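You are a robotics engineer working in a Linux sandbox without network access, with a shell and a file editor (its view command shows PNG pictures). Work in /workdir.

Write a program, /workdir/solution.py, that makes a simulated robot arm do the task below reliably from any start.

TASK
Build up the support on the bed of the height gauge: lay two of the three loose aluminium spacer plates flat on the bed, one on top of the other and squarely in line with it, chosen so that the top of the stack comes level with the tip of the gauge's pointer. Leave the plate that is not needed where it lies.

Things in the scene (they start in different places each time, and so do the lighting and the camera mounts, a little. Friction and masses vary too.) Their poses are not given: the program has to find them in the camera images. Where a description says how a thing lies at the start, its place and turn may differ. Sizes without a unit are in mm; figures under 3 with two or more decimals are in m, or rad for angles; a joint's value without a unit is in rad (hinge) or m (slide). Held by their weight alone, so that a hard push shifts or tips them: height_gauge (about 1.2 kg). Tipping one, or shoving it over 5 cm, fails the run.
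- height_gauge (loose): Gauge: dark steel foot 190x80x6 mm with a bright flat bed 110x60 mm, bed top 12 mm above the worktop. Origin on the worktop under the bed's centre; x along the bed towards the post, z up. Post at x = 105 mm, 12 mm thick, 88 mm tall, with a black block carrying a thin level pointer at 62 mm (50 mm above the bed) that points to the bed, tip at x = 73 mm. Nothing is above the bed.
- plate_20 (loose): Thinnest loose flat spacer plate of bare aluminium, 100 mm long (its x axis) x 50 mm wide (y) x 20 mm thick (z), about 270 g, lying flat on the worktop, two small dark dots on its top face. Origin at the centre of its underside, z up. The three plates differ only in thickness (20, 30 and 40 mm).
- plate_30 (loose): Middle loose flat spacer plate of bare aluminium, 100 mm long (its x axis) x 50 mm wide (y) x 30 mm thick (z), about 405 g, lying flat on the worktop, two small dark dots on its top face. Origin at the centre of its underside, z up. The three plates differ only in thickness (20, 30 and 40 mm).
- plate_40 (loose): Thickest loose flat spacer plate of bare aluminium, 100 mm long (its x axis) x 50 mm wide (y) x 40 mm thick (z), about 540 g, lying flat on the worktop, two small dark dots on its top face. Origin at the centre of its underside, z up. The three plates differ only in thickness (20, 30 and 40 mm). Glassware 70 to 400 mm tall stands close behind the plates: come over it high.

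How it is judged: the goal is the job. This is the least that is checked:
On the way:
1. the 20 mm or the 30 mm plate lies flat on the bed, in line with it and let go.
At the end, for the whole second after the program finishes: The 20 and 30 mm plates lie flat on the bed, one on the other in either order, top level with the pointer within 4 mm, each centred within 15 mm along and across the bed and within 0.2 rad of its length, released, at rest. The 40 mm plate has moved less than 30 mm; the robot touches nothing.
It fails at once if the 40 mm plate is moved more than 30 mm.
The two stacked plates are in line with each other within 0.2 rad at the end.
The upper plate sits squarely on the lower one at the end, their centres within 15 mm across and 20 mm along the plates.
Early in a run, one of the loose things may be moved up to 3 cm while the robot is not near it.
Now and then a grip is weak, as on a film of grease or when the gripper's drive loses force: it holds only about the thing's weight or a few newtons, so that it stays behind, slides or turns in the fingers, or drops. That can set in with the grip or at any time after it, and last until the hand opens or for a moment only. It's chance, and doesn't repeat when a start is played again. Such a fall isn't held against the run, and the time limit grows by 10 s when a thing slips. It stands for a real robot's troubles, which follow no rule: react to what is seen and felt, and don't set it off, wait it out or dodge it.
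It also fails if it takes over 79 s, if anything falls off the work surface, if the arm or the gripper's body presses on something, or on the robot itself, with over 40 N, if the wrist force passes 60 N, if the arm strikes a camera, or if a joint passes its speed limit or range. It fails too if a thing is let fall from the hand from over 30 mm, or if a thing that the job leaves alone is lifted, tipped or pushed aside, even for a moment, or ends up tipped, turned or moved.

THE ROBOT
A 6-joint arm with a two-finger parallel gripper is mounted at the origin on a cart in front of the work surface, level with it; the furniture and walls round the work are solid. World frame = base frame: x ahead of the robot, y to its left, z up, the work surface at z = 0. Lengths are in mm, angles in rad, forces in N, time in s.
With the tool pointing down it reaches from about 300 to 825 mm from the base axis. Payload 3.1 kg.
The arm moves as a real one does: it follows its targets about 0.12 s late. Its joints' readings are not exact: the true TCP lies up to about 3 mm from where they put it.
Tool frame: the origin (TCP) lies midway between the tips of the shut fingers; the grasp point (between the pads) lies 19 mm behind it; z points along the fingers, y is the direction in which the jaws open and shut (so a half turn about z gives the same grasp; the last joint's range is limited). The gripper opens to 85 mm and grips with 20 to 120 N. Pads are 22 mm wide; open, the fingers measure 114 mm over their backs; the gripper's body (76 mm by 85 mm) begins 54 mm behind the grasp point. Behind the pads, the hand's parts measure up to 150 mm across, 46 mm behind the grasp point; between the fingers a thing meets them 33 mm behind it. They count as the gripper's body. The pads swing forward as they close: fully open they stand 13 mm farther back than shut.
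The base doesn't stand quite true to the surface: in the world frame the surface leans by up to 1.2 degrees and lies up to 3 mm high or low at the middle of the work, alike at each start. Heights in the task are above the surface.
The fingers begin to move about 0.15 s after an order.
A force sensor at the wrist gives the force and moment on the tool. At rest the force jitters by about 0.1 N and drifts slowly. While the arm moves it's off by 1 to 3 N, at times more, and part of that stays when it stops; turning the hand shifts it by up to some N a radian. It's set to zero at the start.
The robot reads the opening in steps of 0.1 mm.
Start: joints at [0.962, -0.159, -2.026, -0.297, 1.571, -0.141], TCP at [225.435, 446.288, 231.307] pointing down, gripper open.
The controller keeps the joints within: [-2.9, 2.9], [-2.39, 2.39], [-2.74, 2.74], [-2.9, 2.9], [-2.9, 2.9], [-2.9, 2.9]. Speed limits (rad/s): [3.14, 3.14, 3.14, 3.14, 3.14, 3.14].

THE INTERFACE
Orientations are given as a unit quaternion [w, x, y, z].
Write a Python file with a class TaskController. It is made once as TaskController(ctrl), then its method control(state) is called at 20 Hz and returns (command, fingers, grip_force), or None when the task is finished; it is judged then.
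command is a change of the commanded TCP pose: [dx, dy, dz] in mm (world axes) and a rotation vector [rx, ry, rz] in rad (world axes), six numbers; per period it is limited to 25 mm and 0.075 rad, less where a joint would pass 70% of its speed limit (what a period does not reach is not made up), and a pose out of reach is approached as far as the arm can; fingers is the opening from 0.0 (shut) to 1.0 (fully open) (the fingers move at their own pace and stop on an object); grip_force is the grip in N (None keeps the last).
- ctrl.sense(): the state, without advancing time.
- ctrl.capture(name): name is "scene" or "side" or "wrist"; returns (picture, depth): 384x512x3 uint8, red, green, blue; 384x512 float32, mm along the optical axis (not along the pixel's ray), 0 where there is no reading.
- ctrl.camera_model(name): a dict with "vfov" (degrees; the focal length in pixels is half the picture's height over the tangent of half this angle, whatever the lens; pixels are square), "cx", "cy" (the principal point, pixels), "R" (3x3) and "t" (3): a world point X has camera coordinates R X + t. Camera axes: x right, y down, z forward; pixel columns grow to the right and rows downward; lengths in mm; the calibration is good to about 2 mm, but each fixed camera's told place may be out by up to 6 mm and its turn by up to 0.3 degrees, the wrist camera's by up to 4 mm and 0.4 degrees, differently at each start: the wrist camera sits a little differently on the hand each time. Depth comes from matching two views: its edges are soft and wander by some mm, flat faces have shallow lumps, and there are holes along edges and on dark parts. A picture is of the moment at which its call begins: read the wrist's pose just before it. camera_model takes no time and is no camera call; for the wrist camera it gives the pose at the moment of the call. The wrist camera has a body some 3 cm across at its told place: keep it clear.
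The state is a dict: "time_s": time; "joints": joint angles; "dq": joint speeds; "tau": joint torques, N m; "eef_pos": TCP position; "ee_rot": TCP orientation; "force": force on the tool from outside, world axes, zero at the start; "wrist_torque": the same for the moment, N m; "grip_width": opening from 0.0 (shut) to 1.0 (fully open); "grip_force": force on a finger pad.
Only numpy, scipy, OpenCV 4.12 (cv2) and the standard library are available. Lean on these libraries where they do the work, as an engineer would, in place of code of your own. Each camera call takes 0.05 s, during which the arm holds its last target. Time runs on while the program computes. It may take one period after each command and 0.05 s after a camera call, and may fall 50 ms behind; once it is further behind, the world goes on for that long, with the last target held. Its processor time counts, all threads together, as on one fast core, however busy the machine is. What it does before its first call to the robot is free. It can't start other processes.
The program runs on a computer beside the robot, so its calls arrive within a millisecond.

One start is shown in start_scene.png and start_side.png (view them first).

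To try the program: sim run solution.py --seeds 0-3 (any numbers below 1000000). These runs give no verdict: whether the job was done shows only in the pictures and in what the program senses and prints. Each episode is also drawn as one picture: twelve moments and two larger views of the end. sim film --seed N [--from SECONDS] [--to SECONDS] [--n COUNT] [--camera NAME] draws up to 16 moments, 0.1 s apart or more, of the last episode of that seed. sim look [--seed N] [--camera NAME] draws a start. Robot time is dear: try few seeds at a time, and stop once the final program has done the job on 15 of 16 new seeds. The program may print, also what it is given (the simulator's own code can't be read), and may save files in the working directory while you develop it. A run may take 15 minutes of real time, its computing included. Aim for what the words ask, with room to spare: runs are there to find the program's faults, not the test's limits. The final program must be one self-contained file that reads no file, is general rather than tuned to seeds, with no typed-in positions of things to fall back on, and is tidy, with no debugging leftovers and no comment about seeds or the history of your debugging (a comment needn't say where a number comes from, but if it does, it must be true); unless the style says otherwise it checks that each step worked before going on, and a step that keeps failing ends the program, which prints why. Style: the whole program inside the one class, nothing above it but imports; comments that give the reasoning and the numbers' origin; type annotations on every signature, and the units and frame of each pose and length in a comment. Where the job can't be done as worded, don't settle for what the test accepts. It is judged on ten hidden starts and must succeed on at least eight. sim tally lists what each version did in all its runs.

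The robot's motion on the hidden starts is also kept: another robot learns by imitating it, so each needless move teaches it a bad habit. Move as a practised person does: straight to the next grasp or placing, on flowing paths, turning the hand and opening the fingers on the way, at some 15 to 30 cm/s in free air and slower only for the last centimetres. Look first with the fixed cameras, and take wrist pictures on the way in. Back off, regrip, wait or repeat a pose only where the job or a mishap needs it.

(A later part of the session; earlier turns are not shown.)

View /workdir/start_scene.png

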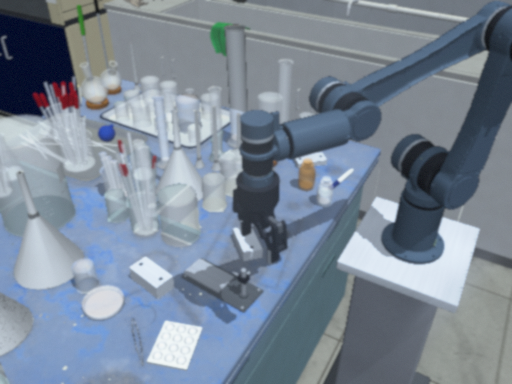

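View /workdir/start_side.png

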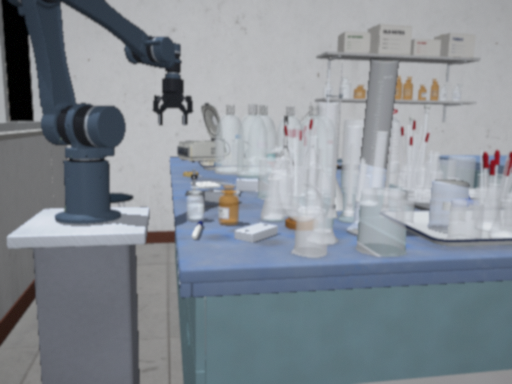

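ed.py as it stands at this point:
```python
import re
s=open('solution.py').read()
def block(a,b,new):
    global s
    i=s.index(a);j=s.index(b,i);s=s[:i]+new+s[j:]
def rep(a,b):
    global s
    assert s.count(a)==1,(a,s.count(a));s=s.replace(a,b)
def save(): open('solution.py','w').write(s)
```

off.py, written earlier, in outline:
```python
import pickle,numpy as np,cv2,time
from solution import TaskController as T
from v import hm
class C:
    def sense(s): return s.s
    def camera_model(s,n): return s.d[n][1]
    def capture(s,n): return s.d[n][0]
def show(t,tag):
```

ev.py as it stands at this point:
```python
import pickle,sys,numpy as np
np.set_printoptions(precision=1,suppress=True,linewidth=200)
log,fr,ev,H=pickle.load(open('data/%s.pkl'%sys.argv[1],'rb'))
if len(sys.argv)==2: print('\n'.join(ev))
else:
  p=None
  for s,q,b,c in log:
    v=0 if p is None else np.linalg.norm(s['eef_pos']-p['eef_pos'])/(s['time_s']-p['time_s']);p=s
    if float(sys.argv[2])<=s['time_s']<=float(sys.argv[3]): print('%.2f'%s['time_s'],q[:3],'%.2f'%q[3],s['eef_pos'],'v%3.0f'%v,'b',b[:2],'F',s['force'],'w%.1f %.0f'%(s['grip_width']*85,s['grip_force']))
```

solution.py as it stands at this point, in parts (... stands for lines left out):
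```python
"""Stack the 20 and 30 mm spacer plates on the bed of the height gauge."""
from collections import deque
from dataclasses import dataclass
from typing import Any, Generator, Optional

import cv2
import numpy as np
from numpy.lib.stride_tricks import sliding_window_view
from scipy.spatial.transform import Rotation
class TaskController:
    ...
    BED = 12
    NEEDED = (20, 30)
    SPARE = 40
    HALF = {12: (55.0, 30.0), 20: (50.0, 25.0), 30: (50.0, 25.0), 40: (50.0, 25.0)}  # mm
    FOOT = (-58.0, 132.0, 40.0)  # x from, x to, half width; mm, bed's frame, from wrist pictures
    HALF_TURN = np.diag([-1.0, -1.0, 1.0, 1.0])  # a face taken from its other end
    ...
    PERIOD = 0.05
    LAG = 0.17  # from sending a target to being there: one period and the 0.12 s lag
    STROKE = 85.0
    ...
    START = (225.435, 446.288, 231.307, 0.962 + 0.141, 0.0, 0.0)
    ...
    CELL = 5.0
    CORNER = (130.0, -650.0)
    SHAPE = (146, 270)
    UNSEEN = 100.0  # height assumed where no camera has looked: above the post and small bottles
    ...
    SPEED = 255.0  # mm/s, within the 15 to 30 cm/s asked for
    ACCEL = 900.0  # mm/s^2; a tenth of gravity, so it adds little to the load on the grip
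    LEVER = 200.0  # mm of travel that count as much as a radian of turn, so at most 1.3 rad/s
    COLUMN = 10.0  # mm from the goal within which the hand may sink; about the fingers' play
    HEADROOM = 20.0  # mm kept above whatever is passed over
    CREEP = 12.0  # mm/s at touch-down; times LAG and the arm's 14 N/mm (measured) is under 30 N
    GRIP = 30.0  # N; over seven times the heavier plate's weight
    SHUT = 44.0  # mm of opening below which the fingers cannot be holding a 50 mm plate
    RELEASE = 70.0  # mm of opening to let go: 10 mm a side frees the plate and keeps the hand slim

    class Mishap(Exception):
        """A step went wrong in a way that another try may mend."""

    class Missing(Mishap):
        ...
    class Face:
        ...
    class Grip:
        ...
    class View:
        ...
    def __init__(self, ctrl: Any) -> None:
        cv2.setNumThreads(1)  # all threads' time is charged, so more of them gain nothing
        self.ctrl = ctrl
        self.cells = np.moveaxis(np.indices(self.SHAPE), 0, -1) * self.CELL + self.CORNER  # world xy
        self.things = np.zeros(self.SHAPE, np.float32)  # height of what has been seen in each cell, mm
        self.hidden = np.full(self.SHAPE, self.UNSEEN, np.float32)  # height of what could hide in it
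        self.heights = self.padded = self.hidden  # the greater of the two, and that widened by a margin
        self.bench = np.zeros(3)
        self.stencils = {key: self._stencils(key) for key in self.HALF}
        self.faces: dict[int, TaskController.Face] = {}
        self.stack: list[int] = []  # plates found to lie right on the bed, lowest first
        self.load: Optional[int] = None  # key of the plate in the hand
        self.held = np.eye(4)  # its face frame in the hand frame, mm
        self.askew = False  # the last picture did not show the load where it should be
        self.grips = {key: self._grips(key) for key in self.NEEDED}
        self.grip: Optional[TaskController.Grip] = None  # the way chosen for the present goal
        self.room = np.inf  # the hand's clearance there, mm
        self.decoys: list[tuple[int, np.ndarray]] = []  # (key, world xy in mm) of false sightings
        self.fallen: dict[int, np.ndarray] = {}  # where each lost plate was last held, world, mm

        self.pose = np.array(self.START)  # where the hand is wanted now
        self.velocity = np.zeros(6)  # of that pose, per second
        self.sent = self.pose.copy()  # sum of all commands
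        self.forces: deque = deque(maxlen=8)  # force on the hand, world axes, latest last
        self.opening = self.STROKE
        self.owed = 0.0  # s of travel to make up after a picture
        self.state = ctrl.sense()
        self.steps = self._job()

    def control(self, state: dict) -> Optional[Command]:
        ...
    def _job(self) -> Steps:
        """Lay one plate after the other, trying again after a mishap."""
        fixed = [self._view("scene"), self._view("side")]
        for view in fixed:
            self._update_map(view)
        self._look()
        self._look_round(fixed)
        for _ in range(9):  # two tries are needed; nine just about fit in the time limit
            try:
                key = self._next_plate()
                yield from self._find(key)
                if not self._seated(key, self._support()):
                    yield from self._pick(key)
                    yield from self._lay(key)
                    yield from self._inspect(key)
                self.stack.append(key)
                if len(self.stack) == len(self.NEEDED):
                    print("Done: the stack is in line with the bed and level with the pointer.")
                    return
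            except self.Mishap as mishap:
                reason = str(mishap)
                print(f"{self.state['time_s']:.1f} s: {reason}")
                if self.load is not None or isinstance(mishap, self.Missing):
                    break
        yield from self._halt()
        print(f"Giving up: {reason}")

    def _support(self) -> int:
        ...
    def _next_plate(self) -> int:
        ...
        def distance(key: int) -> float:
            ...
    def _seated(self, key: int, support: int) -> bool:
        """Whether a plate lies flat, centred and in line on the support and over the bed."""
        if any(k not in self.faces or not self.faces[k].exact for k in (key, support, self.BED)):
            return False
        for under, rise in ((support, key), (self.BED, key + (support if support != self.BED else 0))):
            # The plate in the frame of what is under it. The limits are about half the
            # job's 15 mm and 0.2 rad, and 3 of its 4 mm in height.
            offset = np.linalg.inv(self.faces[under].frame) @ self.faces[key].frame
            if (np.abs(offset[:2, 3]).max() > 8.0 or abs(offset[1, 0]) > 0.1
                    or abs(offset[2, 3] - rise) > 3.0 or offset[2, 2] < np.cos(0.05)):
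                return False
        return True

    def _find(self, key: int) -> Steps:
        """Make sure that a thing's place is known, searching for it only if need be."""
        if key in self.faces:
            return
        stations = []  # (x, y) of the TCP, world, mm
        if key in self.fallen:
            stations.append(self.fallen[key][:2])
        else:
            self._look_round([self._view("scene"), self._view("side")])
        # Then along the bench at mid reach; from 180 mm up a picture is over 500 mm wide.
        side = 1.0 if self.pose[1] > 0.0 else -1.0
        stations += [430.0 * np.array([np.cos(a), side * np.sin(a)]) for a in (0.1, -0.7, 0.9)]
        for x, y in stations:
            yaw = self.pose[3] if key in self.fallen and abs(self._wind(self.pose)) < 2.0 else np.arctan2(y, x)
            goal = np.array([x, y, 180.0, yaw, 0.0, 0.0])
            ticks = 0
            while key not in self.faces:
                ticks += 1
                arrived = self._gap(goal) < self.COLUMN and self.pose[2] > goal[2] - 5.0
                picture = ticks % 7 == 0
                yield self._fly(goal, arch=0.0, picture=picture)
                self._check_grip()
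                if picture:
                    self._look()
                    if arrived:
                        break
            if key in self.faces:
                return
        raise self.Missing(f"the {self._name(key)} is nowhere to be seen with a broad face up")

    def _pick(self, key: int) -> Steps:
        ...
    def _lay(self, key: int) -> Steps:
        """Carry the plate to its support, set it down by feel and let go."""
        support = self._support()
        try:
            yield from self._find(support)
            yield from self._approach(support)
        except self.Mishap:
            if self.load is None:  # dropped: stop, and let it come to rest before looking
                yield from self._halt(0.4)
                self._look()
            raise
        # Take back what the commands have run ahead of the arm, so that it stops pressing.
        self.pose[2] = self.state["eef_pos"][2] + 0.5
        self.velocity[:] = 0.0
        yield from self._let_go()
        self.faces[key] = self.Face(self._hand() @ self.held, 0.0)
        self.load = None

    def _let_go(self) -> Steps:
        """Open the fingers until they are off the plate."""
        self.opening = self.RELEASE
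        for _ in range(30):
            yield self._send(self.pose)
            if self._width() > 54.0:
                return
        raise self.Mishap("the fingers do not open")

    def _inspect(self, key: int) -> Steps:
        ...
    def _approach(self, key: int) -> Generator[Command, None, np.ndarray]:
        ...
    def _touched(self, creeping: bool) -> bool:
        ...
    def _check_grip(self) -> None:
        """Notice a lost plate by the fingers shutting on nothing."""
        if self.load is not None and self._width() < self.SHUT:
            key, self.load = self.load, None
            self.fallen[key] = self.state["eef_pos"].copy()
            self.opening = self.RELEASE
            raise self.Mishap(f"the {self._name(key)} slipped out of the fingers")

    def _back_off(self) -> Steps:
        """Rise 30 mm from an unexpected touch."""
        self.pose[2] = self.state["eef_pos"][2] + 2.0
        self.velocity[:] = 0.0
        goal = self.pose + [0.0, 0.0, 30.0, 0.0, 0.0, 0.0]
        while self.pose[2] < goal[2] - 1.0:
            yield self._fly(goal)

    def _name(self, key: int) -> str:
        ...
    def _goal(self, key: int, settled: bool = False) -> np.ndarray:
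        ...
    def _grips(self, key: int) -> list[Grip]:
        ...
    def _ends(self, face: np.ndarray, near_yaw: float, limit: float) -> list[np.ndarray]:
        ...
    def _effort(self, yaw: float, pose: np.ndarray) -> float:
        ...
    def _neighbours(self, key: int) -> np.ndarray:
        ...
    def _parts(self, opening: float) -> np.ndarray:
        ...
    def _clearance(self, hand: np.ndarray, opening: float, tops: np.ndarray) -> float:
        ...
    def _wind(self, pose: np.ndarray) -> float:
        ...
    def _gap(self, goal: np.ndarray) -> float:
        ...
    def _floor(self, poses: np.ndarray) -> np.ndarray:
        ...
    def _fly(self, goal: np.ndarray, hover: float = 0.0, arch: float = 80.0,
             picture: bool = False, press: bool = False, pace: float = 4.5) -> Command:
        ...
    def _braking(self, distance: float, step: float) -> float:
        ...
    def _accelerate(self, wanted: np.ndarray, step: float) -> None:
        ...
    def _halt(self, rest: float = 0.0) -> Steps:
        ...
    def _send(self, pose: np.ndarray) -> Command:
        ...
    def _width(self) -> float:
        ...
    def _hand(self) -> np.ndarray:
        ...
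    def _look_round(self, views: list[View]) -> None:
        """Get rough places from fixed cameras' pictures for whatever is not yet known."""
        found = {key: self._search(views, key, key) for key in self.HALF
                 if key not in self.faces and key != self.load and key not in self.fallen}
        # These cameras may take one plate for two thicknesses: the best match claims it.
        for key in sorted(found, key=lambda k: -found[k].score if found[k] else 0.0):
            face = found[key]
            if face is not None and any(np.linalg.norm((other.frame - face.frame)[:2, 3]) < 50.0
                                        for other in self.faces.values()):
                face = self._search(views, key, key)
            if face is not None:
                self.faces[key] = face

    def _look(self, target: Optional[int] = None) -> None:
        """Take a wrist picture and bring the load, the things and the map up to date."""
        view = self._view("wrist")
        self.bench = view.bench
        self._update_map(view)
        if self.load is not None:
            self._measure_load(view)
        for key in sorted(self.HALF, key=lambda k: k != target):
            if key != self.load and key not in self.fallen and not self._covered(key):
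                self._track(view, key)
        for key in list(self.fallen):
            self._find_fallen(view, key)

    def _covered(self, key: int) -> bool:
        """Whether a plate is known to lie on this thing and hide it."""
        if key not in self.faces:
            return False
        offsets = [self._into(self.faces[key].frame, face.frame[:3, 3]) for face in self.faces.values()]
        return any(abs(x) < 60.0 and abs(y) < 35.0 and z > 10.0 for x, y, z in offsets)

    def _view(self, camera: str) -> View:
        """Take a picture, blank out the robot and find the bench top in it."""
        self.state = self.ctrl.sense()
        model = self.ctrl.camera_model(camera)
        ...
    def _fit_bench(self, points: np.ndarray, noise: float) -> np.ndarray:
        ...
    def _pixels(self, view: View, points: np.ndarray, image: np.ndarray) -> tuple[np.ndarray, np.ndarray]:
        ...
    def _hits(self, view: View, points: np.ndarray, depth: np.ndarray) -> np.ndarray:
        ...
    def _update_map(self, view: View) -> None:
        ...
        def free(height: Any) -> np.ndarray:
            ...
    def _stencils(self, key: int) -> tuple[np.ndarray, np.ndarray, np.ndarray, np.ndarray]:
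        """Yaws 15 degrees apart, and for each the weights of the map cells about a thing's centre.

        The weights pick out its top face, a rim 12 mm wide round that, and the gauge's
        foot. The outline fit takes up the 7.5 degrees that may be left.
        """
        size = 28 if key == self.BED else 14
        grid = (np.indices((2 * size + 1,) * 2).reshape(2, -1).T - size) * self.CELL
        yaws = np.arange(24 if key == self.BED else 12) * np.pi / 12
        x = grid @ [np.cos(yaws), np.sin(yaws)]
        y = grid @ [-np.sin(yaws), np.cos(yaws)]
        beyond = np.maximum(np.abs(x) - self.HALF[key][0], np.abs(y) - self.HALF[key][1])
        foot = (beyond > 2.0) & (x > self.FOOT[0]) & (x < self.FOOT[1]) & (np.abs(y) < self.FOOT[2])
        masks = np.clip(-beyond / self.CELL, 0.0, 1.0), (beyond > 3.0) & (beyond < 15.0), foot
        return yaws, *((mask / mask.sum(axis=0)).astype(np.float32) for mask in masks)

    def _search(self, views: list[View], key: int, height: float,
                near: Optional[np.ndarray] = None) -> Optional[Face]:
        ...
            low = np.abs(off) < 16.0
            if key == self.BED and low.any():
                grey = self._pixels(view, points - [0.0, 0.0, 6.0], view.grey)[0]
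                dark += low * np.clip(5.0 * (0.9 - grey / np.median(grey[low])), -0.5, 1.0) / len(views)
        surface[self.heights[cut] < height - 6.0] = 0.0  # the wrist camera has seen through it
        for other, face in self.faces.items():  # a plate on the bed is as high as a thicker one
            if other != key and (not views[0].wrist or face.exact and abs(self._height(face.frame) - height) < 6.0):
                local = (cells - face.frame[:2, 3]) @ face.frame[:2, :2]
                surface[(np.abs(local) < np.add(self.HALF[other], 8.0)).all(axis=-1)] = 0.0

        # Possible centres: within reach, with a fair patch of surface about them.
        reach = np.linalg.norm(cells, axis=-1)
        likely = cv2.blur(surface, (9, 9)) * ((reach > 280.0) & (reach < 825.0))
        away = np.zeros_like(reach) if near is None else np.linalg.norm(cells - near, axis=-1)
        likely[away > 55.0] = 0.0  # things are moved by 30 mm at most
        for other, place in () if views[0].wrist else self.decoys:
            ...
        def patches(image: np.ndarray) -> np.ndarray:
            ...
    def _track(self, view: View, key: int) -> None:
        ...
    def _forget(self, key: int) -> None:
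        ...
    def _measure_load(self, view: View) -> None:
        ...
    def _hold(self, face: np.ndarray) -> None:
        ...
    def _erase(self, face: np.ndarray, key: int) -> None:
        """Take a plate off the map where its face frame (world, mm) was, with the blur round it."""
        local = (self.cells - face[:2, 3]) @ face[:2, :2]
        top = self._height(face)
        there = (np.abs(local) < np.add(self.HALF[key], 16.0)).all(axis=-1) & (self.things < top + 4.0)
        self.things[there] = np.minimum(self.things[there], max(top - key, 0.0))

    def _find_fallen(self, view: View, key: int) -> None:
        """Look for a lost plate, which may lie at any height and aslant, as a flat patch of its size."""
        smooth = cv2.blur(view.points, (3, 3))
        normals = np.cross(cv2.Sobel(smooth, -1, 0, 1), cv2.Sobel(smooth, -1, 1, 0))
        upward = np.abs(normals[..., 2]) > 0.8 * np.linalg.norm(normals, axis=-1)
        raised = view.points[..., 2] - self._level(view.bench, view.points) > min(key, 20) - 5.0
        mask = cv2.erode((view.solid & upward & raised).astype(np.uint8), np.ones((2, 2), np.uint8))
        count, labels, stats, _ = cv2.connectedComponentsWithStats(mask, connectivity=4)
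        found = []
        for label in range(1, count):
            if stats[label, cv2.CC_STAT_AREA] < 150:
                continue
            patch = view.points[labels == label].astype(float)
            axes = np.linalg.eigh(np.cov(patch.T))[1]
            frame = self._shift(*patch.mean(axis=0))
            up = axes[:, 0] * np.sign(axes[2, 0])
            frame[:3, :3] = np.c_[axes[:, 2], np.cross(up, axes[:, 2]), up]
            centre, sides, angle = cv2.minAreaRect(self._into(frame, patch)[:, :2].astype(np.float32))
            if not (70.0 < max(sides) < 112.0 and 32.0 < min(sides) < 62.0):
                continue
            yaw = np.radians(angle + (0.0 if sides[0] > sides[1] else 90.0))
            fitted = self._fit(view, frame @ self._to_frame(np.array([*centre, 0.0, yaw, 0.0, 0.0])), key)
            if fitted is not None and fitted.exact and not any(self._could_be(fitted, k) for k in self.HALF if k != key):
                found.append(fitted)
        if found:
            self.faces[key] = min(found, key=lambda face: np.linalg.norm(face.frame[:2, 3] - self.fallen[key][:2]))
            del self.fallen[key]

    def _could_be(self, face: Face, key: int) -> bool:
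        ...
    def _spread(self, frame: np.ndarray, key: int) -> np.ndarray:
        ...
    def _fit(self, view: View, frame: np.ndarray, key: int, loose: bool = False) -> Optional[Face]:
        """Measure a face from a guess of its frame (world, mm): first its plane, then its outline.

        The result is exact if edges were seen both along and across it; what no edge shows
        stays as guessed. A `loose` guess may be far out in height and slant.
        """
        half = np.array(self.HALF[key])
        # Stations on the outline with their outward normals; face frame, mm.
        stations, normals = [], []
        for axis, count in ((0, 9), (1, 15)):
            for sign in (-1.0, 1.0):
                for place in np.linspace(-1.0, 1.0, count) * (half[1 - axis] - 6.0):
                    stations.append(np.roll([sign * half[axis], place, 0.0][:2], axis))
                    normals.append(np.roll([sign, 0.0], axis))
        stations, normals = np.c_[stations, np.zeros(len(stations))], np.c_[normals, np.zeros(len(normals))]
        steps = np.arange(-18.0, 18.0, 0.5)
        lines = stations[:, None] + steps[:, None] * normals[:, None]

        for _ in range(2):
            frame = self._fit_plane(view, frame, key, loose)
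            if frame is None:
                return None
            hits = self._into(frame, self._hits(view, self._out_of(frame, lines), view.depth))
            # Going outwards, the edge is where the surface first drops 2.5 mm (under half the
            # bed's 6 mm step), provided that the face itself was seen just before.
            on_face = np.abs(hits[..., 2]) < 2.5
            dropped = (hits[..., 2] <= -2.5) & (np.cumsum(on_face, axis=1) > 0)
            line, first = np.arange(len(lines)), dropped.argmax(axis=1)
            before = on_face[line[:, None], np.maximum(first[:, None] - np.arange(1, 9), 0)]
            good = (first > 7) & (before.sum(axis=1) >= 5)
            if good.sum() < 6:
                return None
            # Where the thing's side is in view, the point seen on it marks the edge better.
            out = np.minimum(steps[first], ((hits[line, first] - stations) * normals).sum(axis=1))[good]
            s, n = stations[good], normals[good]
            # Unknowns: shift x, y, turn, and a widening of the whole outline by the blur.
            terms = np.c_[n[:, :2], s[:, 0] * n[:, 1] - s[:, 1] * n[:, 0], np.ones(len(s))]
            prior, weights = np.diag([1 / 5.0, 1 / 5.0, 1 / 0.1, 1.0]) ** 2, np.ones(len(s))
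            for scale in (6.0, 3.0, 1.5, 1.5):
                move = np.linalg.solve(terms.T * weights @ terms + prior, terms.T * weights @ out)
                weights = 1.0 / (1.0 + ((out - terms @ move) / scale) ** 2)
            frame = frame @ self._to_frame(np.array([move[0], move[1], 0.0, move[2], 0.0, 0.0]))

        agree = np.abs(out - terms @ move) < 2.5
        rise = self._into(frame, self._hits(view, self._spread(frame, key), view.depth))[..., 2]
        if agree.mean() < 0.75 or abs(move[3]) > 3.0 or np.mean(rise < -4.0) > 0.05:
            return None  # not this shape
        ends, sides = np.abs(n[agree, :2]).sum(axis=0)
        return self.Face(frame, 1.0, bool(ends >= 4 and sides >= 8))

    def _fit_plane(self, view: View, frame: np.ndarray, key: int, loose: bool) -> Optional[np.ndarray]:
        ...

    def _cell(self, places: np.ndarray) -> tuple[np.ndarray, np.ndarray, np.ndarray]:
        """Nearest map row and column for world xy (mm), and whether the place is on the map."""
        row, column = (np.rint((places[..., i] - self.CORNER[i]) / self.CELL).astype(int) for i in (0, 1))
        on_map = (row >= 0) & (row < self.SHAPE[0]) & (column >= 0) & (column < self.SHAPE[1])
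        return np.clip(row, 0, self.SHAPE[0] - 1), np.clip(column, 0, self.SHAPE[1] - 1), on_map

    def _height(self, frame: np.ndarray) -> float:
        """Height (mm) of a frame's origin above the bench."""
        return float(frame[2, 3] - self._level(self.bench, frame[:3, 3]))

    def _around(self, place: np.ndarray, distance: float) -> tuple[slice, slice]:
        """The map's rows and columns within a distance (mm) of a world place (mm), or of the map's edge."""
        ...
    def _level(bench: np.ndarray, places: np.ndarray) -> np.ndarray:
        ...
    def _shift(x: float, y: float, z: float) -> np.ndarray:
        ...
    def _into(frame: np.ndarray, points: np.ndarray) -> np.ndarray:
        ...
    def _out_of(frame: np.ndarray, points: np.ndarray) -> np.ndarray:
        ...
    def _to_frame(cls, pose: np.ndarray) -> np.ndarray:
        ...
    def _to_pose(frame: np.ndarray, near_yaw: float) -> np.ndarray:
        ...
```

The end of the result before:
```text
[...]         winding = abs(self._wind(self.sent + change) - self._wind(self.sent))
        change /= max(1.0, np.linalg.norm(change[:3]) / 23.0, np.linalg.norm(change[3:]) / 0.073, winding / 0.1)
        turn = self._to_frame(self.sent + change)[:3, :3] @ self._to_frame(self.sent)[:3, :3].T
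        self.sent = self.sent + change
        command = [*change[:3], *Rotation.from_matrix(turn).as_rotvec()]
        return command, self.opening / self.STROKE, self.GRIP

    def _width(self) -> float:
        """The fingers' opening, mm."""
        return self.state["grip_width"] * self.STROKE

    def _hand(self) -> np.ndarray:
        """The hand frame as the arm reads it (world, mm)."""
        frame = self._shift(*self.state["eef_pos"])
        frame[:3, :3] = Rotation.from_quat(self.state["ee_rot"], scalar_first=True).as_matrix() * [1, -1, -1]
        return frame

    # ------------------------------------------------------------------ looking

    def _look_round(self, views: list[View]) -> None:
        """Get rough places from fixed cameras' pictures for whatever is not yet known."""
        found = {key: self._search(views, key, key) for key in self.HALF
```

```bash
cd /workdir; cat > e11.py <<'E'
import ed
from ed import block,rep
rep('"""Stack the 20 and 30 mm spacer plates on the bed of the height gauge."""\n','')
block("    BED = 12\n","    HALF_TURN",'''    FOOT, BED = 6, 12  # of the gauge
    NEEDED = (20, 30)
    THINGS = (BED, *NEEDED, 40)
    # Half length and half width of each top face; mm, face frame.
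    HALF = {FOOT: (95.0, 40.0), BED: (55.0, 30.0), 20: (50.0, 25.0), 30: (50.0, 25.0), 40: (50.0, 25.0)}
    FOOT_X = 37.0  # the foot's centre; mm, bed's face frame, measured in wrist pictures
''')
ed.s=ed.s.replace("for key in self.HALF","for key in self.THINGS").replace("for k in self.HALF","for k in self.THINGS").replace("sorted(self.HALF","sorted(self.THINGS")
rep("foot = (beyond > 2.0) & (x > self.FOOT[0]) & (x < self.FOOT[1]) & (np.abs(y) < self.FOOT[2])",
    "length, width = self.HALF[self.FOOT]\n        foot = (beyond > 2.0) & (np.abs(x - self.FOOT_X) < length) & (np.abs(y) < width)")
rep('''        for key in list(self.fallen):
            self._find_fallen(view, key)
''','''        for key in list(self.fallen):
            self._find_fallen(view, key)
        if self.stack and self.stack[0] in self.faces and not self._seated(self.stack[0], self.BED):
            self._follow_gauge(view)

    def _follow_gauge(self, view: View) -> None:
        """The plate on the bed has moved: see by the foot whether the gauge has moved with it."""
        bed = self.faces[self.stack[0]].frame @ self._shift(0.0, 0.0, -self.stack[0])
        to_foot = self._shift(self.FOOT_X, 0.0, self.FOOT - self.BED)
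        for end in (np.eye(4), self.HALF_TURN):
            foot = self._fit(view, bed @ end @ to_foot, self.FOOT)
            if foot is not None and foot.exact:
                self.faces[self.BED] = self.Face(foot.frame @ np.linalg.inv(to_foot), 1.0, True)
''')
block("        for under, rise in (","            offset = np.linalg.inv(self.faces[under]",'''        for under, rise, leeway in ((support, key, 8.0), (self.BED, key + support * (support != self.BED), 11.0)):
            # The plate in the face frame of what is under it, mm. The limits lie well inside
            # the job's 15 mm off centre, 0.2 rad of turn and 4 mm in height.
''')
rep("np.abs(offset[:2, 3]).max() > 8.0","np.abs(offset[:2, 3]).max() > leeway")
rep("        for _ in range(9):  # two tries are needed; nine just about fit in the time limit\n",
    '        reason = "the plates do not stay in place"\n        for _ in range(9):  # two are needed; at some 7 s each, nine fit in the time limit\n')
block("        stations = []  # (x, y)","            ticks = 0",'''        stations = []  # hand poses, world; from 180 mm up a picture is over 500 mm wide
        if key in self.fallen:
            over = np.array([*self.fallen[key][:2], 180.0, self.pose[3], 0.0, 0.0])
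            over[3] += self._wind(over) - np.clip(self._wind(over), -2.5, 2.5)
            stations.append(over)
        else:
            self._look_round([self._view("scene"), self._view("side")])
        # Then along the bench at mid reach, the far side first as it has been seen least.
        for bearing in np.copysign(1.0, self.pose[1]) * np.array([0.1, -0.7, 0.9]):
            stations.append(np.array([430.0 * np.cos(bearing), 430.0 * np.sin(bearing), 180.0, bearing, 0.0, 0.0]))
        for goal in stations:
''')
rep('''            self.opening = self.RELEASE
            raise self.Mishap(f"the {self._name(key)} slipped''','''            self.opening = self.RELEASE
            if self.velocity[2] < 0.0:  # do not bring the shut fingers down on it
                self._stop_sinking(5.0)
            raise self.Mishap(f"the {self._name(key)} slipped''')
rep('''        # Take back what the commands have run ahead of the arm, so that it stops pressing.
        self.pose[2] = self.state["eef_pos"][2] + 0.5
        self.velocity[:] = 0.0
''','''        self._stop_sinking(0.5)
        self.velocity[:] = 0.0
''')
rep('''        self.pose[2] = self.state["eef_pos"][2] + 2.0
        self.velocity[:] = 0.0
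''','''        self._stop_sinking(2.0)
''')
rep('''    def _back_off(''','''    def _stop_sinking(self, relief: float) -> None:
        """Take back what the commands have run ahead of the arm, and `relief` mm more, so that it does not press."""
        self.pose[2] = self.state["eef_pos"][2] + relief
        self.velocity[2] = 0.0

    def _back_off(''')
rep("SHUT = 44.0","SHUT = 46.0")
rep('''        self.faces[key] = self.Face(self._hand() @ self.held, 0.0)
''','''        self.faces[key] = self.Face(self._hand() @ self.held, 0.0)
        # The fingers hide it from the camera, so it is put on the map from here.
        self.things[self._footprint(self.faces[key].frame, key, 0.0)] = self._height(self.faces[key].frame)
''')
block("        local = (self.cells - face[:2, 3]) @ face[:2, :2]","        self.things[there]",'''        top = self._height(face)
        there = self._footprint(face, key, 16.0) & (self.things < top + 4.0)
''')
rep('''                local = (cells - face.frame[:2, 3]) @ face.frame[:2, :2]
                surface[(np.abs(local) < np.add(self.HALF[other], 8.0)).all(axis=-1)] = 0.0
''','''                surface[self._footprint(face.frame, other, 8.0)[cut]] = 0.0
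''')
rep('''    def _height(''','''    def _footprint(self, face: np.ndarray, key: int, margin: float) -> np.ndarray:
        """Mask of the map cells under a thing with a given face frame (world, mm), and `margin` mm round it."""
        mask, cut = np.zeros(self.SHAPE, bool), self._around(face[:3, 3], 110.0)
        local = (self.cells[cut] - face[:2, 3]) @ face[:2, :2]
        mask[cut] = (np.abs(local) < np.add(self.HALF[key], margin)).all(axis=-1)
        return mask

    def _height(''')
rep("np.roll([sign * half[axis], place, 0.0][:2], axis)","np.roll([sign * half[axis], place], axis)")
ed.save()
E
python3 e11.py; cat > ft.py <<'E'
from off import *
for name in ['r8355604','r6312322','r2428344','r1207063']:
    log,fr,ev,H=pickle.load(open('data/%s.pkl'%name,'rb'));c=C();c.s=log[0][0];t=T(c);out=[]
    for n,s,im,m in fr:
        c.s=s;c.d={n:(im,m)};t.state=s
        if n!='wrist': continue
        v=t._view(n);t.bench=v.bench;t._update_map(v)
        if s['time_s']<4: t._track(v,12)
        if 12 in t.faces:
            b=t.faces[12].frame;f=t._fit(v,b@t._shift(37,0,-6),6)
            if f and f.exact: out.append((round(s['time_s'],1),np.round(t._to_pose(np.linalg.inv(b)@f.frame,0)[:3],1).tolist()))
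    print(out, 'bottles',np.sort(t.things[20:50,100:135].ravel())[-3:])
E
OMP_NUM_THREADS=1 python3 ft.py; awk 'length>120' solution.py; sed -n '/# -* looking/,/# -* geometry/p' solution.py
```

```text
[(0.1, [39.6, -0.6, -5.8]), (0.8, [39.4, 0.4, -5.9]), (1.1, [39.7, 0.1, -6.0]), (12.7, [38.4, -1.4, -6.5])] bottles [97.06  97.251 97.357]
[(0.1, [39.8, -0.6, -5.9]), (0.8, [39.2, -0.2, -5.9]), (1.2, [39.9, 0.3, -5.9]), (2.1, [39.9, 0.6, -5.9]), (3.7, [39.5, -0.0, -5.9]), (4.1, [39.1, -0.4, -6.2]), (5.8, [39.4, 0.2, -6.0]), (13.2, [39.4, 0.3, -5.8]), (13.6, [38.8, -0.5, -6.2]), (15.4, [38.5, -0.6, -6.1])] bottles [96.988 97.006 97.127]
[(6.0, [41.4, 1.6, -6.2]), (6.5, [41.2, 2.3, -5.9]), (7.0, [43.4, 2.4, -6.3]), (12.6, [42.0, 1.5, -5.9])] bottles [88.983 88.998 89.159]
[(0.1, [40.2, 0.3, -5.4]), (10.7, [39.3, -0.2, -6.4])] bottles [55.007 55.145 60.404]
                 for opening, across, cost in ((80.0, 0.0, 0.0), (72.0, 0.0, 4.0), (72.0, -3.0, 10.0), (72.0, 3.0, 10.0))]
            if fitted is not None and fitted.exact and not any(self._could_be(fitted, k) for k in self.THINGS if k != key):
    # ------------------------------------------------------------------ looking

    def _look_round(self, views: list[View]) -> None:
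        """Get rough places from fixed cameras' pictures for whatever is not yet known."""
        found = {key: self._search(views, key, key) for key in self.THINGS
                 if key not in self.faces and key != self.load and key not in self.fallen}
        # These cameras may take one plate for two thicknesses: the best match claims it.
        for key in sorted(found, key=lambda k: -found[k].score if found[k] else 0.0):
            face = found[key]
            if face is not None and any(np.linalg.norm((other.frame - face.frame)[:2, 3]) < 50.0
                                        for other in self.faces.values()):
                face = self._search(views, key, key)
            if face is not None:
                self.faces[key] = face

    def _look(self, target: Optional[int] = None) -> None:
        """Take a wrist picture and bring the load, the things and the map up to date."""
        view = self._view("wrist")
        self.bench = view.bench
        self._update_map(view)
        if self.load is not None:
            self._measure_load(view)
        for key in sorted(self.THINGS, key=lambda k: k != target):
            if key != self.load and key not in self.fallen and not self._covered(key):
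                self._track(view, key)
        for key in list(self.fallen):
            self._find_fallen(view, key)
        if self.stack and self.stack[0] in self.faces and not self._seated(self.stack[0], self.BED):
            self._follow_gauge(view)

    def _follow_gauge(self, view: View) -> None:
        """The plate on the bed has moved: see by the foot whether the gauge has moved with it."""
        bed = self.faces[self.stack[0]].frame @ self._shift(0.0, 0.0, -self.stack[0])
        to_foot = self._shift(self.FOOT_X, 0.0, self.FOOT - self.BED)
        for end in (np.eye(4), self.HALF_TURN):
            foot = self._fit(view, bed @ end @ to_foot, self.FOOT)
            if foot is not None and foot.exact:
                self.faces[self.BED] = self.Face(foot.frame @ np.linalg.inv(to_foot), 1.0, True)

    def _covered(self, key: int) -> bool:
        """Whether a plate is known to lie on this thing and hide it."""
        if key not in self.faces:
            return False
        offsets = [self._into(self.faces[key].frame, face.frame[:3, 3]) for face in self.faces.values()]
        return any(abs(x) < 60.0 and abs(y) < 35.0 and z > 10.0 for x, y, z in offsets)

    def _view(self, camera: str) -> View:
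        """Take a picture, blank out the robot and find the bench top in it."""
        self.state = self.ctrl.sense()
        model = self.ctrl.camera_model(camera)
        colour, depth = self.ctrl.capture(camera)
        wrist = camera == "wrist"
        depth = cv2.medianBlur(depth, 3)  # also fills the single-pixel holes
        focal = depth.shape[0] / 2 / np.tan(np.radians(model["vfov"]) / 2)
        lens = np.array([[focal, 0.0, model["cx"]], [0.0, focal, model["cy"]], [0.0, 0.0, 1.0]])
        lens = lens @ np.c_[model["R"], model["t"]]
        back = np.linalg.inv(np.vstack([lens, [0.0, 0.0, 0.0, 1.0]]))
        coarse = depth[::2, ::2]
        rows, columns = 2 * np.indices(coarse.shape, np.float32)
        points = cv2.transform(cv2.merge([columns * coarse, rows * coarse, coarse]), back[:3])

        hand = self._hand()
        x, y, z = cv2.split(cv2.transform(points, np.linalg.inv(hand)[:3]))
        if wrist:
            robot = (z > -3.0) & (np.abs(x) < np.where(z > 60.0, 46.0, 24.0)) & (np.abs(y) < 80.0)
            if self.load is not None:  # with room for the plate to have slid or turned
                robot |= ((np.abs(x - self.held[0, 3]) < 60.0) & (np.abs(y) < 32.0)
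                          & (z > self.held[2, 3] - self.load - 6.0))
        else:  # the hand, and the arm above the line from the base to it
            reach = np.hypot(*hand[:2, 3])
            along = (points[..., 0] * hand[0, 3] + points[..., 1] * hand[1, 3]) / reach
            across = (points[..., 1] * hand[0, 3] - points[..., 0] * hand[1, 3]) / reach
            robot = (z > -15.0) & (along < reach + 110.0) & (np.abs(across) < 170.0)
        robot = cv2.dilate((robot & (coarse > 0)).astype(np.uint8), np.ones((5, 5), np.uint8))
        outside = np.where(cv2.resize(robot, depth.shape[::-1], interpolation=cv2.INTER_NEAREST), 0, depth)

        # A soft edge gives points in mid-air; they show as a steep jump in depth.
        square = np.ones((3, 3), np.uint8)
        jump = cv2.morphologyEx(outside, cv2.MORPH_GRADIENT, square)[::2, ::2]
        solid = (outside[::2, ::2] > 0) & (jump < (0.035 if wrist else 0.025) * coarse)
        row, column, on_map = self._cell(points[..., :2])
        solid &= on_map
        bench = self._fit_bench(points[solid][::7], 2.0 if wrist else 5.0)
        peaks = np.zeros(self.SHAPE, np.float32)
        height = (points[..., 2] - self._level(bench, points)).astype(np.float32)
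        raised = solid & (height > (4.0 if wrist else 12.0))  # above each camera's noise
        np.maximum.at(peaks, (row[raised], column[raised]), height[raised])
        grey = cv2.cvtColor(colour, cv2.COLOR_RGB2GRAY)
        return self.View(wrist, lens, back[:3, 3], grey, depth, outside, points, solid, bench, peaks)

    def _fit_bench(self, points: np.ndarray, noise: float) -> np.ndarray:
        """The bench plane (see View.bench) among world points whose heights scatter by `noise` mm."""
        # A lean of 1.2 degrees and the cameras' errors keep the bench within 20 mm of z = 0.
        points = points[np.abs(points[:, 2]) < 20.0].astype(float)
        if len(points) < 200:
            return self.bench
        terms, plane = np.c_[points[:, :2], np.ones(len(points))], self.bench.copy()
        plane[2] += np.percentile(points[:, 2] - terms @ plane, 30)  # things only ever add height
        for band in (4.0, 2.0, 1.0, 1.0) if not self.bench.any() else (1.2, 1.0, 1.0):
            close = np.abs(points[:, 2] - terms @ plane) < band * noise
            plane = np.linalg.lstsq(terms[close], points[close, 2], rcond=None)[0]
        return plane

    def _pixels(self, view: View, points: np.ndarray, image: np.ndarray) -> tuple[np.ndarray, np.ndarray]:
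        """An image's values (0 out of view) at world points (mm), and the points' own depths."""
        u, v, w = cv2.split(cv2.transform(points.reshape(points.shape[0], -1, 3).astype(np.float32), view.lens))
        w = np.maximum(w, 1.0)
        values = cv2.remap(image, u / w, v / w, cv2.INTER_NEAREST, borderMode=cv2.BORDER_CONSTANT)
        return values.reshape(points.shape[:-1]), w.reshape(points.shape[:-1])

    def _hits(self, view: View, points: np.ndarray, depth: np.ndarray) -> np.ndarray:
        """Where the lines of sight through world points meet a surface (world, mm; NaN if unknown)."""
        measured, own = self._pixels(view, points, depth)
        return view.eye + (points - view.eye) * np.where(measured > 0, measured / own, np.nan)[..., None]

    def _update_map(self, view: View) -> None:
        """Lower each cell as far as the camera sees through it, and raise it to what is seen in it."""
        nearest = cv2.erode(view.outside, np.ones((3, 3), np.uint8))
        noise = 3.0 if view.wrist else 12.0  # mm of depth
        cut = self._around(view.eye, 350.0 if view.wrist else 2000.0)
        cells, things, hidden = self.cells[cut], self.things[cut], self.hidden[cut]
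        ground = self._level(view.bench, cells)

        def free(height: Any) -> np.ndarray:
            measured, own = self._pixels(view, np.dstack([cells, ground + height]), nearest)
            return measured > own + noise

        # A thing seen before may overhang, so it is only cleared from its top downwards.
        clearing = free(things)
        for level in (85.0, 65.0, 47.0, 35.0, 25.0, 16.0, 8.0):
            through = free(level)
            clearing &= through | (things <= level)
            left = level if level > 8.0 else 0.0
            np.minimum(things, left, out=things, where=clearing)
            np.minimum(hidden, left, out=hidden, where=through)
        # The fixed cameras smear low things by a finger's width; those are left to `hidden`.
        np.maximum(self.things, view.peaks * (view.wrist | (view.peaks > 55.0)), out=self.things)
        self.heights = np.maximum(self.things, self.hidden)
        # 12 mm to spare sideways; this also closes the gaps between the hand's sample points.
        self.padded = cv2.dilate(self.heights, np.ones((5, 5), np.uint8))

    def _stencils(self, key: int) -> tuple[np.ndarray, np.ndarray, np.ndarray, np.ndarray]:
        """Yaws 15 degrees apart, and for each the weights of the map cells about a thing's centre.

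        The weights pick out its top face, a rim 12 mm wide round that, and the gauge's
        foot. The outline fit takes up the 7.5 degrees that may be left.
        """
        size = 28 if key == self.BED else 14
        grid = (np.indices((2 * size + 1,) * 2).reshape(2, -1).T - size) * self.CELL
        yaws = np.arange(24 if key == self.BED else 12) * np.pi / 12
        x = grid @ [np.cos(yaws), np.sin(yaws)]
        y = grid @ [-np.sin(yaws), np.cos(yaws)]
        beyond = np.maximum(np.abs(x) - self.HALF[key][0], np.abs(y) - self.HALF[key][1])
        length, width = self.HALF[self.FOOT]
        foot = (beyond > 2.0) & (np.abs(x - self.FOOT_X) < length) & (np.abs(y) < width)
        masks = np.clip(-beyond / self.CELL, 0.0, 1.0), (beyond > 3.0) & (beyond < 15.0), foot
        return yaws, *((mask / mask.sum(axis=0)).astype(np.float32) for mask in masks)

    def _search(self, views: list[View], key: int, height: float,
                near: Optional[np.ndarray] = None) -> Optional[Face]:
        """Find a level face of a thing's size at a height (mm), to some mm and degrees.

        Each map cell is looked at at that height. A surface there speaks for the face,
        seeing through it speaks against, and being hidden says nothing, so a thing that is
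        partly hidden is still found. `near` (world xy, mm) confines the search.
        """
        cut = self._around(views[0].eye, 380.0 if views[0].wrist else 2000.0)
        cells = self.cells[cut]
        surface, empty, dark = np.zeros((3, *cells.shape[:2]), np.float32)
        for view in views:
            points = np.dstack([cells, self._level(view.bench, cells) + height])
            hits = self._hits(view, points, view.outside)
            off = np.nan_to_num(hits[..., 2] - self._level(view.bench, hits) - height, nan=1e3)
            band = 3.0 if view.wrist else 4.0  # about half of what the faces' heights differ by
            # A wall passes through every height below its top, but is no face.
            wall = cv2.dilate(view.peaks[cut], np.ones((3, 3), np.uint8)) > height + 16.0
            match = np.clip(2.0 - np.abs(off) / band, 0.0, 1.0)
            surface = np.maximum(surface, match * ~wall)
            empty = np.maximum(empty, np.where(off < 0.0, 1.0 - match, match * wall))
            low = np.abs(off) < 16.0
            if key == self.BED and low.any():
                grey = self._pixels(view, points - [0.0, 0.0, 6.0], view.grey)[0]
                dark += low * np.clip(5.0 * (0.9 - grey / np.median(grey[low])), -0.5, 1.0) / len(views)
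        surface[self.heights[cut] < height - 6.0] = 0.0  # the wrist camera has seen through it
        for other, face in self.faces.items():  # a plate on the bed is as high as a thicker one
            if other != key and (not views[0].wrist or face.exact and abs(self._height(face.frame) - height) < 6.0):
                surface[self._footprint(face.frame, other, 8.0)[cut]] = 0.0

        # Possible centres: within reach, with a fair patch of surface about them.
        reach = np.linalg.norm(cells, axis=-1)
        likely = cv2.blur(surface, (9, 9)) * ((reach > 280.0) & (reach < 825.0))
        away = np.zeros_like(reach) if near is None else np.linalg.norm(cells - near, axis=-1)
        likely[away > 55.0] = 0.0  # things are moved by 30 mm at most
        for other, place in () if views[0].wrist else self.decoys:
            if other == key:
                likely[np.linalg.norm(cells - place, axis=-1) < 40.0] = 0.0
        if key == self.BED:  # the bed is too low to stand out by depth alone
            likely *= cv2.blur(np.maximum(dark, 0.0), (41, 41)) > 0.02
        spots = np.nonzero(likely > max(0.3, np.partition(likely.ravel(), -900)[-900]))
        if not len(spots[0]):
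            return None
        yaws, top, rim, foot = self.stencils[key]
        side = int(np.sqrt(len(top)))

        def patches(image: np.ndarray) -> np.ndarray:
            windows = sliding_window_view(np.pad(image.astype(np.float32), side // 2), (side, side))
            return windows[spots].reshape(-1, side * side)

        # The face must be there, and must end where it should.
        scores = 0.8 * patches(surface - empty) @ top + patches(0.2 * empty - 0.9 * surface) @ rim
        if key == self.BED:
            scores = np.minimum(0.6 * scores + 0.4 * patches(dark) @ (foot - 0.5 * top), scores + 0.2)
        scores -= 0.001 * away[spots][:, None]  # of equal matches, the least moved
        spot, turn = np.unravel_index(scores.argmax(), scores.shape)
        if scores[spot, turn] < (0.25 if views[0].wrist else 0.42):  # the outline fit checks the former
            return None
        place, bench = cells[spots][spot], self.bench
        pose = np.array([*place, self._level(bench, place) + height, yaws[turn], bench[1], -bench[0]])
        return self.Face(self._to_frame(pose), float(scores[spot, turn]))

    def _track(self, view: View, key: int) -> None:
        """Bring a thing's face up to date from a wrist picture."""
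        known = self.faces.get(key)
        gone = seen = 0.0  # shares of its face that the camera sees through, and sees at all
        height, near = float(key), None
        if known is not None:
            rise = self._into(known.frame, self._hits(view, self._spread(known.frame, key), view.depth))[..., 2]
            gone, seen = np.mean(rise < -6.0), np.mean(rise < 25.0)
            fitted = self._fit(view, known.frame, key) if gone < 0.08 and seen > 0.1 else None
            if fitted is not None and (fitted.exact or known.exact):
                self.faces[key] = self.Face(fitted.frame, 1.0, True)
                return
            if known.exact and gone < 0.03:
                return  # out of sight, or too little of it in sight to say more
            if known.exact or abs(self._height(known.frame) - key) > 8.0:
                height, near = self._height(known.frame), known.frame[:2, 3]
        found = self._search([view], key, height, near)
        fitted = found and self._fit(view, found.frame, key)
        if fitted:
            if known and known.exact and key != self.BED:  # it has been moved
                self._erase(known.frame, key)
                self._update_map(view)
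            self.faces[key] = fitted
        elif found and known and gone > 0.1 and np.linalg.norm((found.frame - known.frame)[:2, 3]) < 55.0:
            self.faces[key] = found
        elif gone > 0.4 or seen > 0.97 and not known.exact:
            self._forget(key)

    def _forget(self, key: int) -> None:
        """Drop a face that did not stand a closer look, so that the fixed cameras do not offer it again."""
        face = self.faces.pop(key)
        self.decoys.append((key, face.frame[:2, 3]))
        if face.exact and key in self.NEEDED:  # it was there, so it has been knocked off or has slid
            self.fallen[key] = face.frame[:3, 3]

    def _measure_load(self, view: View) -> None:
        """See how the plate sits in the fingers. The camera's mounting error then cancels in laying it."""
        fitted = self._fit(view, self._hand() @ self.held, self.load, loose=True)
        self.askew = fitted is None
        if fitted is not None:
            self._hold(fitted.frame)

    def _hold(self, face: np.ndarray) -> None:
        """Note where the load, whose face frame (world, mm) is given, sits in the hand."""
        offset = np.linalg.inv(self._hand()) @ face
        if offset[0, 0] < 0.0:  # its ends are alike: keep its x along the hand's
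            offset = offset @ self.HALF_TURN
        pose = self._to_pose(offset, 0.0)
        pose[4] = 0.0  # flat jaws do not let it roll
        self.held = self._to_frame(pose)

    def _erase(self, face: np.ndarray, key: int) -> None:
        """Take a plate off the map where its face frame (world, mm) was, with the blur round it."""
        top = self._height(face)
        there = self._footprint(face, key, 16.0) & (self.things < top + 4.0)
        self.things[there] = np.minimum(self.things[there], max(top - key, 0.0))

    def _find_fallen(self, view: View, key: int) -> None:
        """Look for a lost plate, which may lie at any height and aslant, as a flat patch of its size."""
        smooth = cv2.blur(view.points, (3, 3))
        normals = np.cross(cv2.Sobel(smooth, -1, 0, 1), cv2.Sobel(smooth, -1, 1, 0))
        upward = np.abs(normals[..., 2]) > 0.8 * np.linalg.norm(normals, axis=-1)
        raised = view.points[..., 2] - self._level(view.bench, view.points) > min(key, 20) - 5.0
        mask = cv2.erode((view.solid & upward & raised).astype(np.uint8), np.ones((2, 2), np.uint8))
        count, labels, stats, _ = cv2.connectedComponentsWithStats(mask, connectivity=4)
        found = []
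        for label in range(1, count):
            if stats[label, cv2.CC_STAT_AREA] < 150:
                continue
            patch = view.points[labels == label].astype(float)
            axes = np.linalg.eigh(np.cov(patch.T))[1]
            frame = self._shift(*patch.mean(axis=0))
            up = axes[:, 0] * np.sign(axes[2, 0])
            frame[:3, :3] = np.c_[axes[:, 2], np.cross(up, axes[:, 2]), up]
            centre, sides, angle = cv2.minAreaRect(self._into(frame, patch)[:, :2].astype(np.float32))
            if not (70.0 < max(sides) < 112.0 and 32.0 < min(sides) < 62.0):
                continue
            yaw = np.radians(angle + (0.0 if sides[0] > sides[1] else 90.0))
            fitted = self._fit(view, frame @ self._to_frame(np.array([*centre, 0.0, yaw, 0.0, 0.0])), key)
            if fitted is not None and fitted.exact and not any(self._could_be(fitted, k) for k in self.THINGS if k != key):
                found.append(fitted)
        if found:
            self.faces[key] = min(found, key=lambda face: np.linalg.norm(face.frame[:2, 3] - self.fallen[key][:2]))
            del self.fallen[key]

    def _could_be(self, face: Face, key: int) -> bool:
        """Whether a face is a given thing's: by its place if that is known, otherwise by its height."""
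        if key in self.faces and self.faces[key].exact:
            return bool(np.linalg.norm((self.faces[key].frame - face.frame)[:3, 3]) < 15.0)
        return abs(self._height(face.frame) - key) < 1.2 and face.frame[2, 2] > np.cos(0.05)

    def _spread(self, frame: np.ndarray, key: int) -> np.ndarray:
        """A grid of world points (mm) on a face frame, 5 mm in from the thing's edges."""
        length, width = np.subtract(self.HALF[key], 5.0)
        x, y = np.meshgrid(np.linspace(-length, length, 25), np.linspace(-width, width, 11))
        return self._out_of(frame, np.dstack([x, y, np.zeros_like(x)]))

    def _fit(self, view: View, frame: np.ndarray, key: int, loose: bool = False) -> Optional[Face]:
        """Measure a face from a guess of its frame (world, mm): first its plane, then its outline.

        The result is exact if edges were seen both along and across it; what no edge shows
        stays as guessed. A `loose` guess may be far out in height and slant.
        """
        half = np.array(self.HALF[key])
        # Stations on the outline with their outward normals; face frame, mm.
        stations, normals = [], []
        for axis, count in ((0, 9), (1, 15)):
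            for sign in (-1.0, 1.0):
                for place in np.linspace(-1.0, 1.0, count) * (half[1 - axis] - 6.0):
                    stations.append(np.roll([sign * half[axis], place], axis))
                    normals.append(np.roll([sign, 0.0], axis))
        stations, normals = np.c_[stations, np.zeros(len(stations))], np.c_[normals, np.zeros(len(normals))]
        steps = np.arange(-18.0, 18.0, 0.5)
        lines = stations[:, None] + steps[:, None] * normals[:, None]

        for _ in range(2):
            frame = self._fit_plane(view, frame, key, loose)
            if frame is None:
                return None
            hits = self._into(frame, self._hits(view, self._out_of(frame, lines), view.depth))
            # Going outwards, the edge is where the surface first drops 2.5 mm (under half the
            # bed's 6 mm step), provided that the face itself was seen just before.
            on_face = np.abs(hits[..., 2]) < 2.5
            dropped = (hits[..., 2] <= -2.5) & (np.cumsum(on_face, axis=1) > 0)
            line, first = np.arange(len(lines)), dropped.argmax(axis=1)
            before = on_face[line[:, None], np.maximum(first[:, None] - np.arange(1, 9), 0)]
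            good = (first > 7) & (before.sum(axis=1) >= 5)
            if good.sum() < 6:
                return None
            # Where the thing's side is in view, the point seen on it marks the edge better.
            out = np.minimum(steps[first], ((hits[line, first] - stations) * normals).sum(axis=1))[good]
            s, n = stations[good], normals[good]
            # Unknowns: shift x, y, turn, and a widening of the whole outline by the blur.
            terms = np.c_[n[:, :2], s[:, 0] * n[:, 1] - s[:, 1] * n[:, 0], np.ones(len(s))]
            prior, weights = np.diag([1 / 5.0, 1 / 5.0, 1 / 0.1, 1.0]) ** 2, np.ones(len(s))
            for scale in (6.0, 3.0, 1.5, 1.5):
                move = np.linalg.solve(terms.T * weights @ terms + prior, terms.T * weights @ out)
                weights = 1.0 / (1.0 + ((out - terms @ move) / scale) ** 2)
            frame = frame @ self._to_frame(np.array([move[0], move[1], 0.0, move[2], 0.0, 0.0]))

        agree = np.abs(out - terms @ move) < 2.5
        rise = self._into(frame, self._hits(view, self._spread(frame, key), view.depth))[..., 2]
        if agree.mean() < 0.75 or abs(move[3]) > 3.0 or np.mean(rise < -4.0) > 0.05:
            return None  # not this shape
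        ends, sides = np.abs(n[agree, :2]).sum(axis=0)
        return self.Face(frame, 1.0, bool(ends >= 4 and sides >= 8))

    def _fit_plane(self, view: View, frame: np.ndarray, key: int, loose: bool) -> Optional[np.ndarray]:
        """Move a face frame (world, mm) into the plane of the surface seen on it."""
        hits = self._into(frame, self._hits(view, self._spread(frame, key), view.depth)).reshape(-1, 3)
        hits = hits[(np.abs(hits[:, 2]) < (28.0 if loose else 5.0))
                    & (np.abs(hits[:, :2]) < np.add(self.HALF[key], (10.0, -3.0))).all(axis=1)]
        if len(hits) < 60:  # under a quarter of the face: keep the guess, if that was a good one
            return None if loose or len(hits) < 15 else frame
        terms, plane = np.c_[hits[:, :2], np.ones(len(hits))], np.array([0.0, 0.0, np.median(hits[:, 2])])
        for scale in (8.0, 4.0, 2.0, 1.0, 1.0) if loose else (1.5, 1.0):
            weights = 1.0 / (1.0 + ((hits[:, 2] - terms @ plane) / scale) ** 2) ** 2
            # The damping keeps the guessed slant where only a strip of the face is seen.
            plane = np.linalg.solve(terms.T * weights @ terms + np.diag([400.0, 400.0, 0.0]),
                                    terms.T * weights @ hits[:, 2])
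        frame = frame @ self._to_frame(np.array([0.0, 0.0, plane[2], 0.0, plane[1], -plane[0]]))
        pose = self._to_pose(frame, 0.0)
        lean = np.array([view.bench[1], -view.bench[0]])
        if not loose and np.linalg.norm(pose[4:] - lean) < 0.03:
            pose[4:] = lean  # it lies flat, and the large bench shows that slant best
        return self._to_frame(pose)

    # ------------------------------------------------------------------ geometry
```

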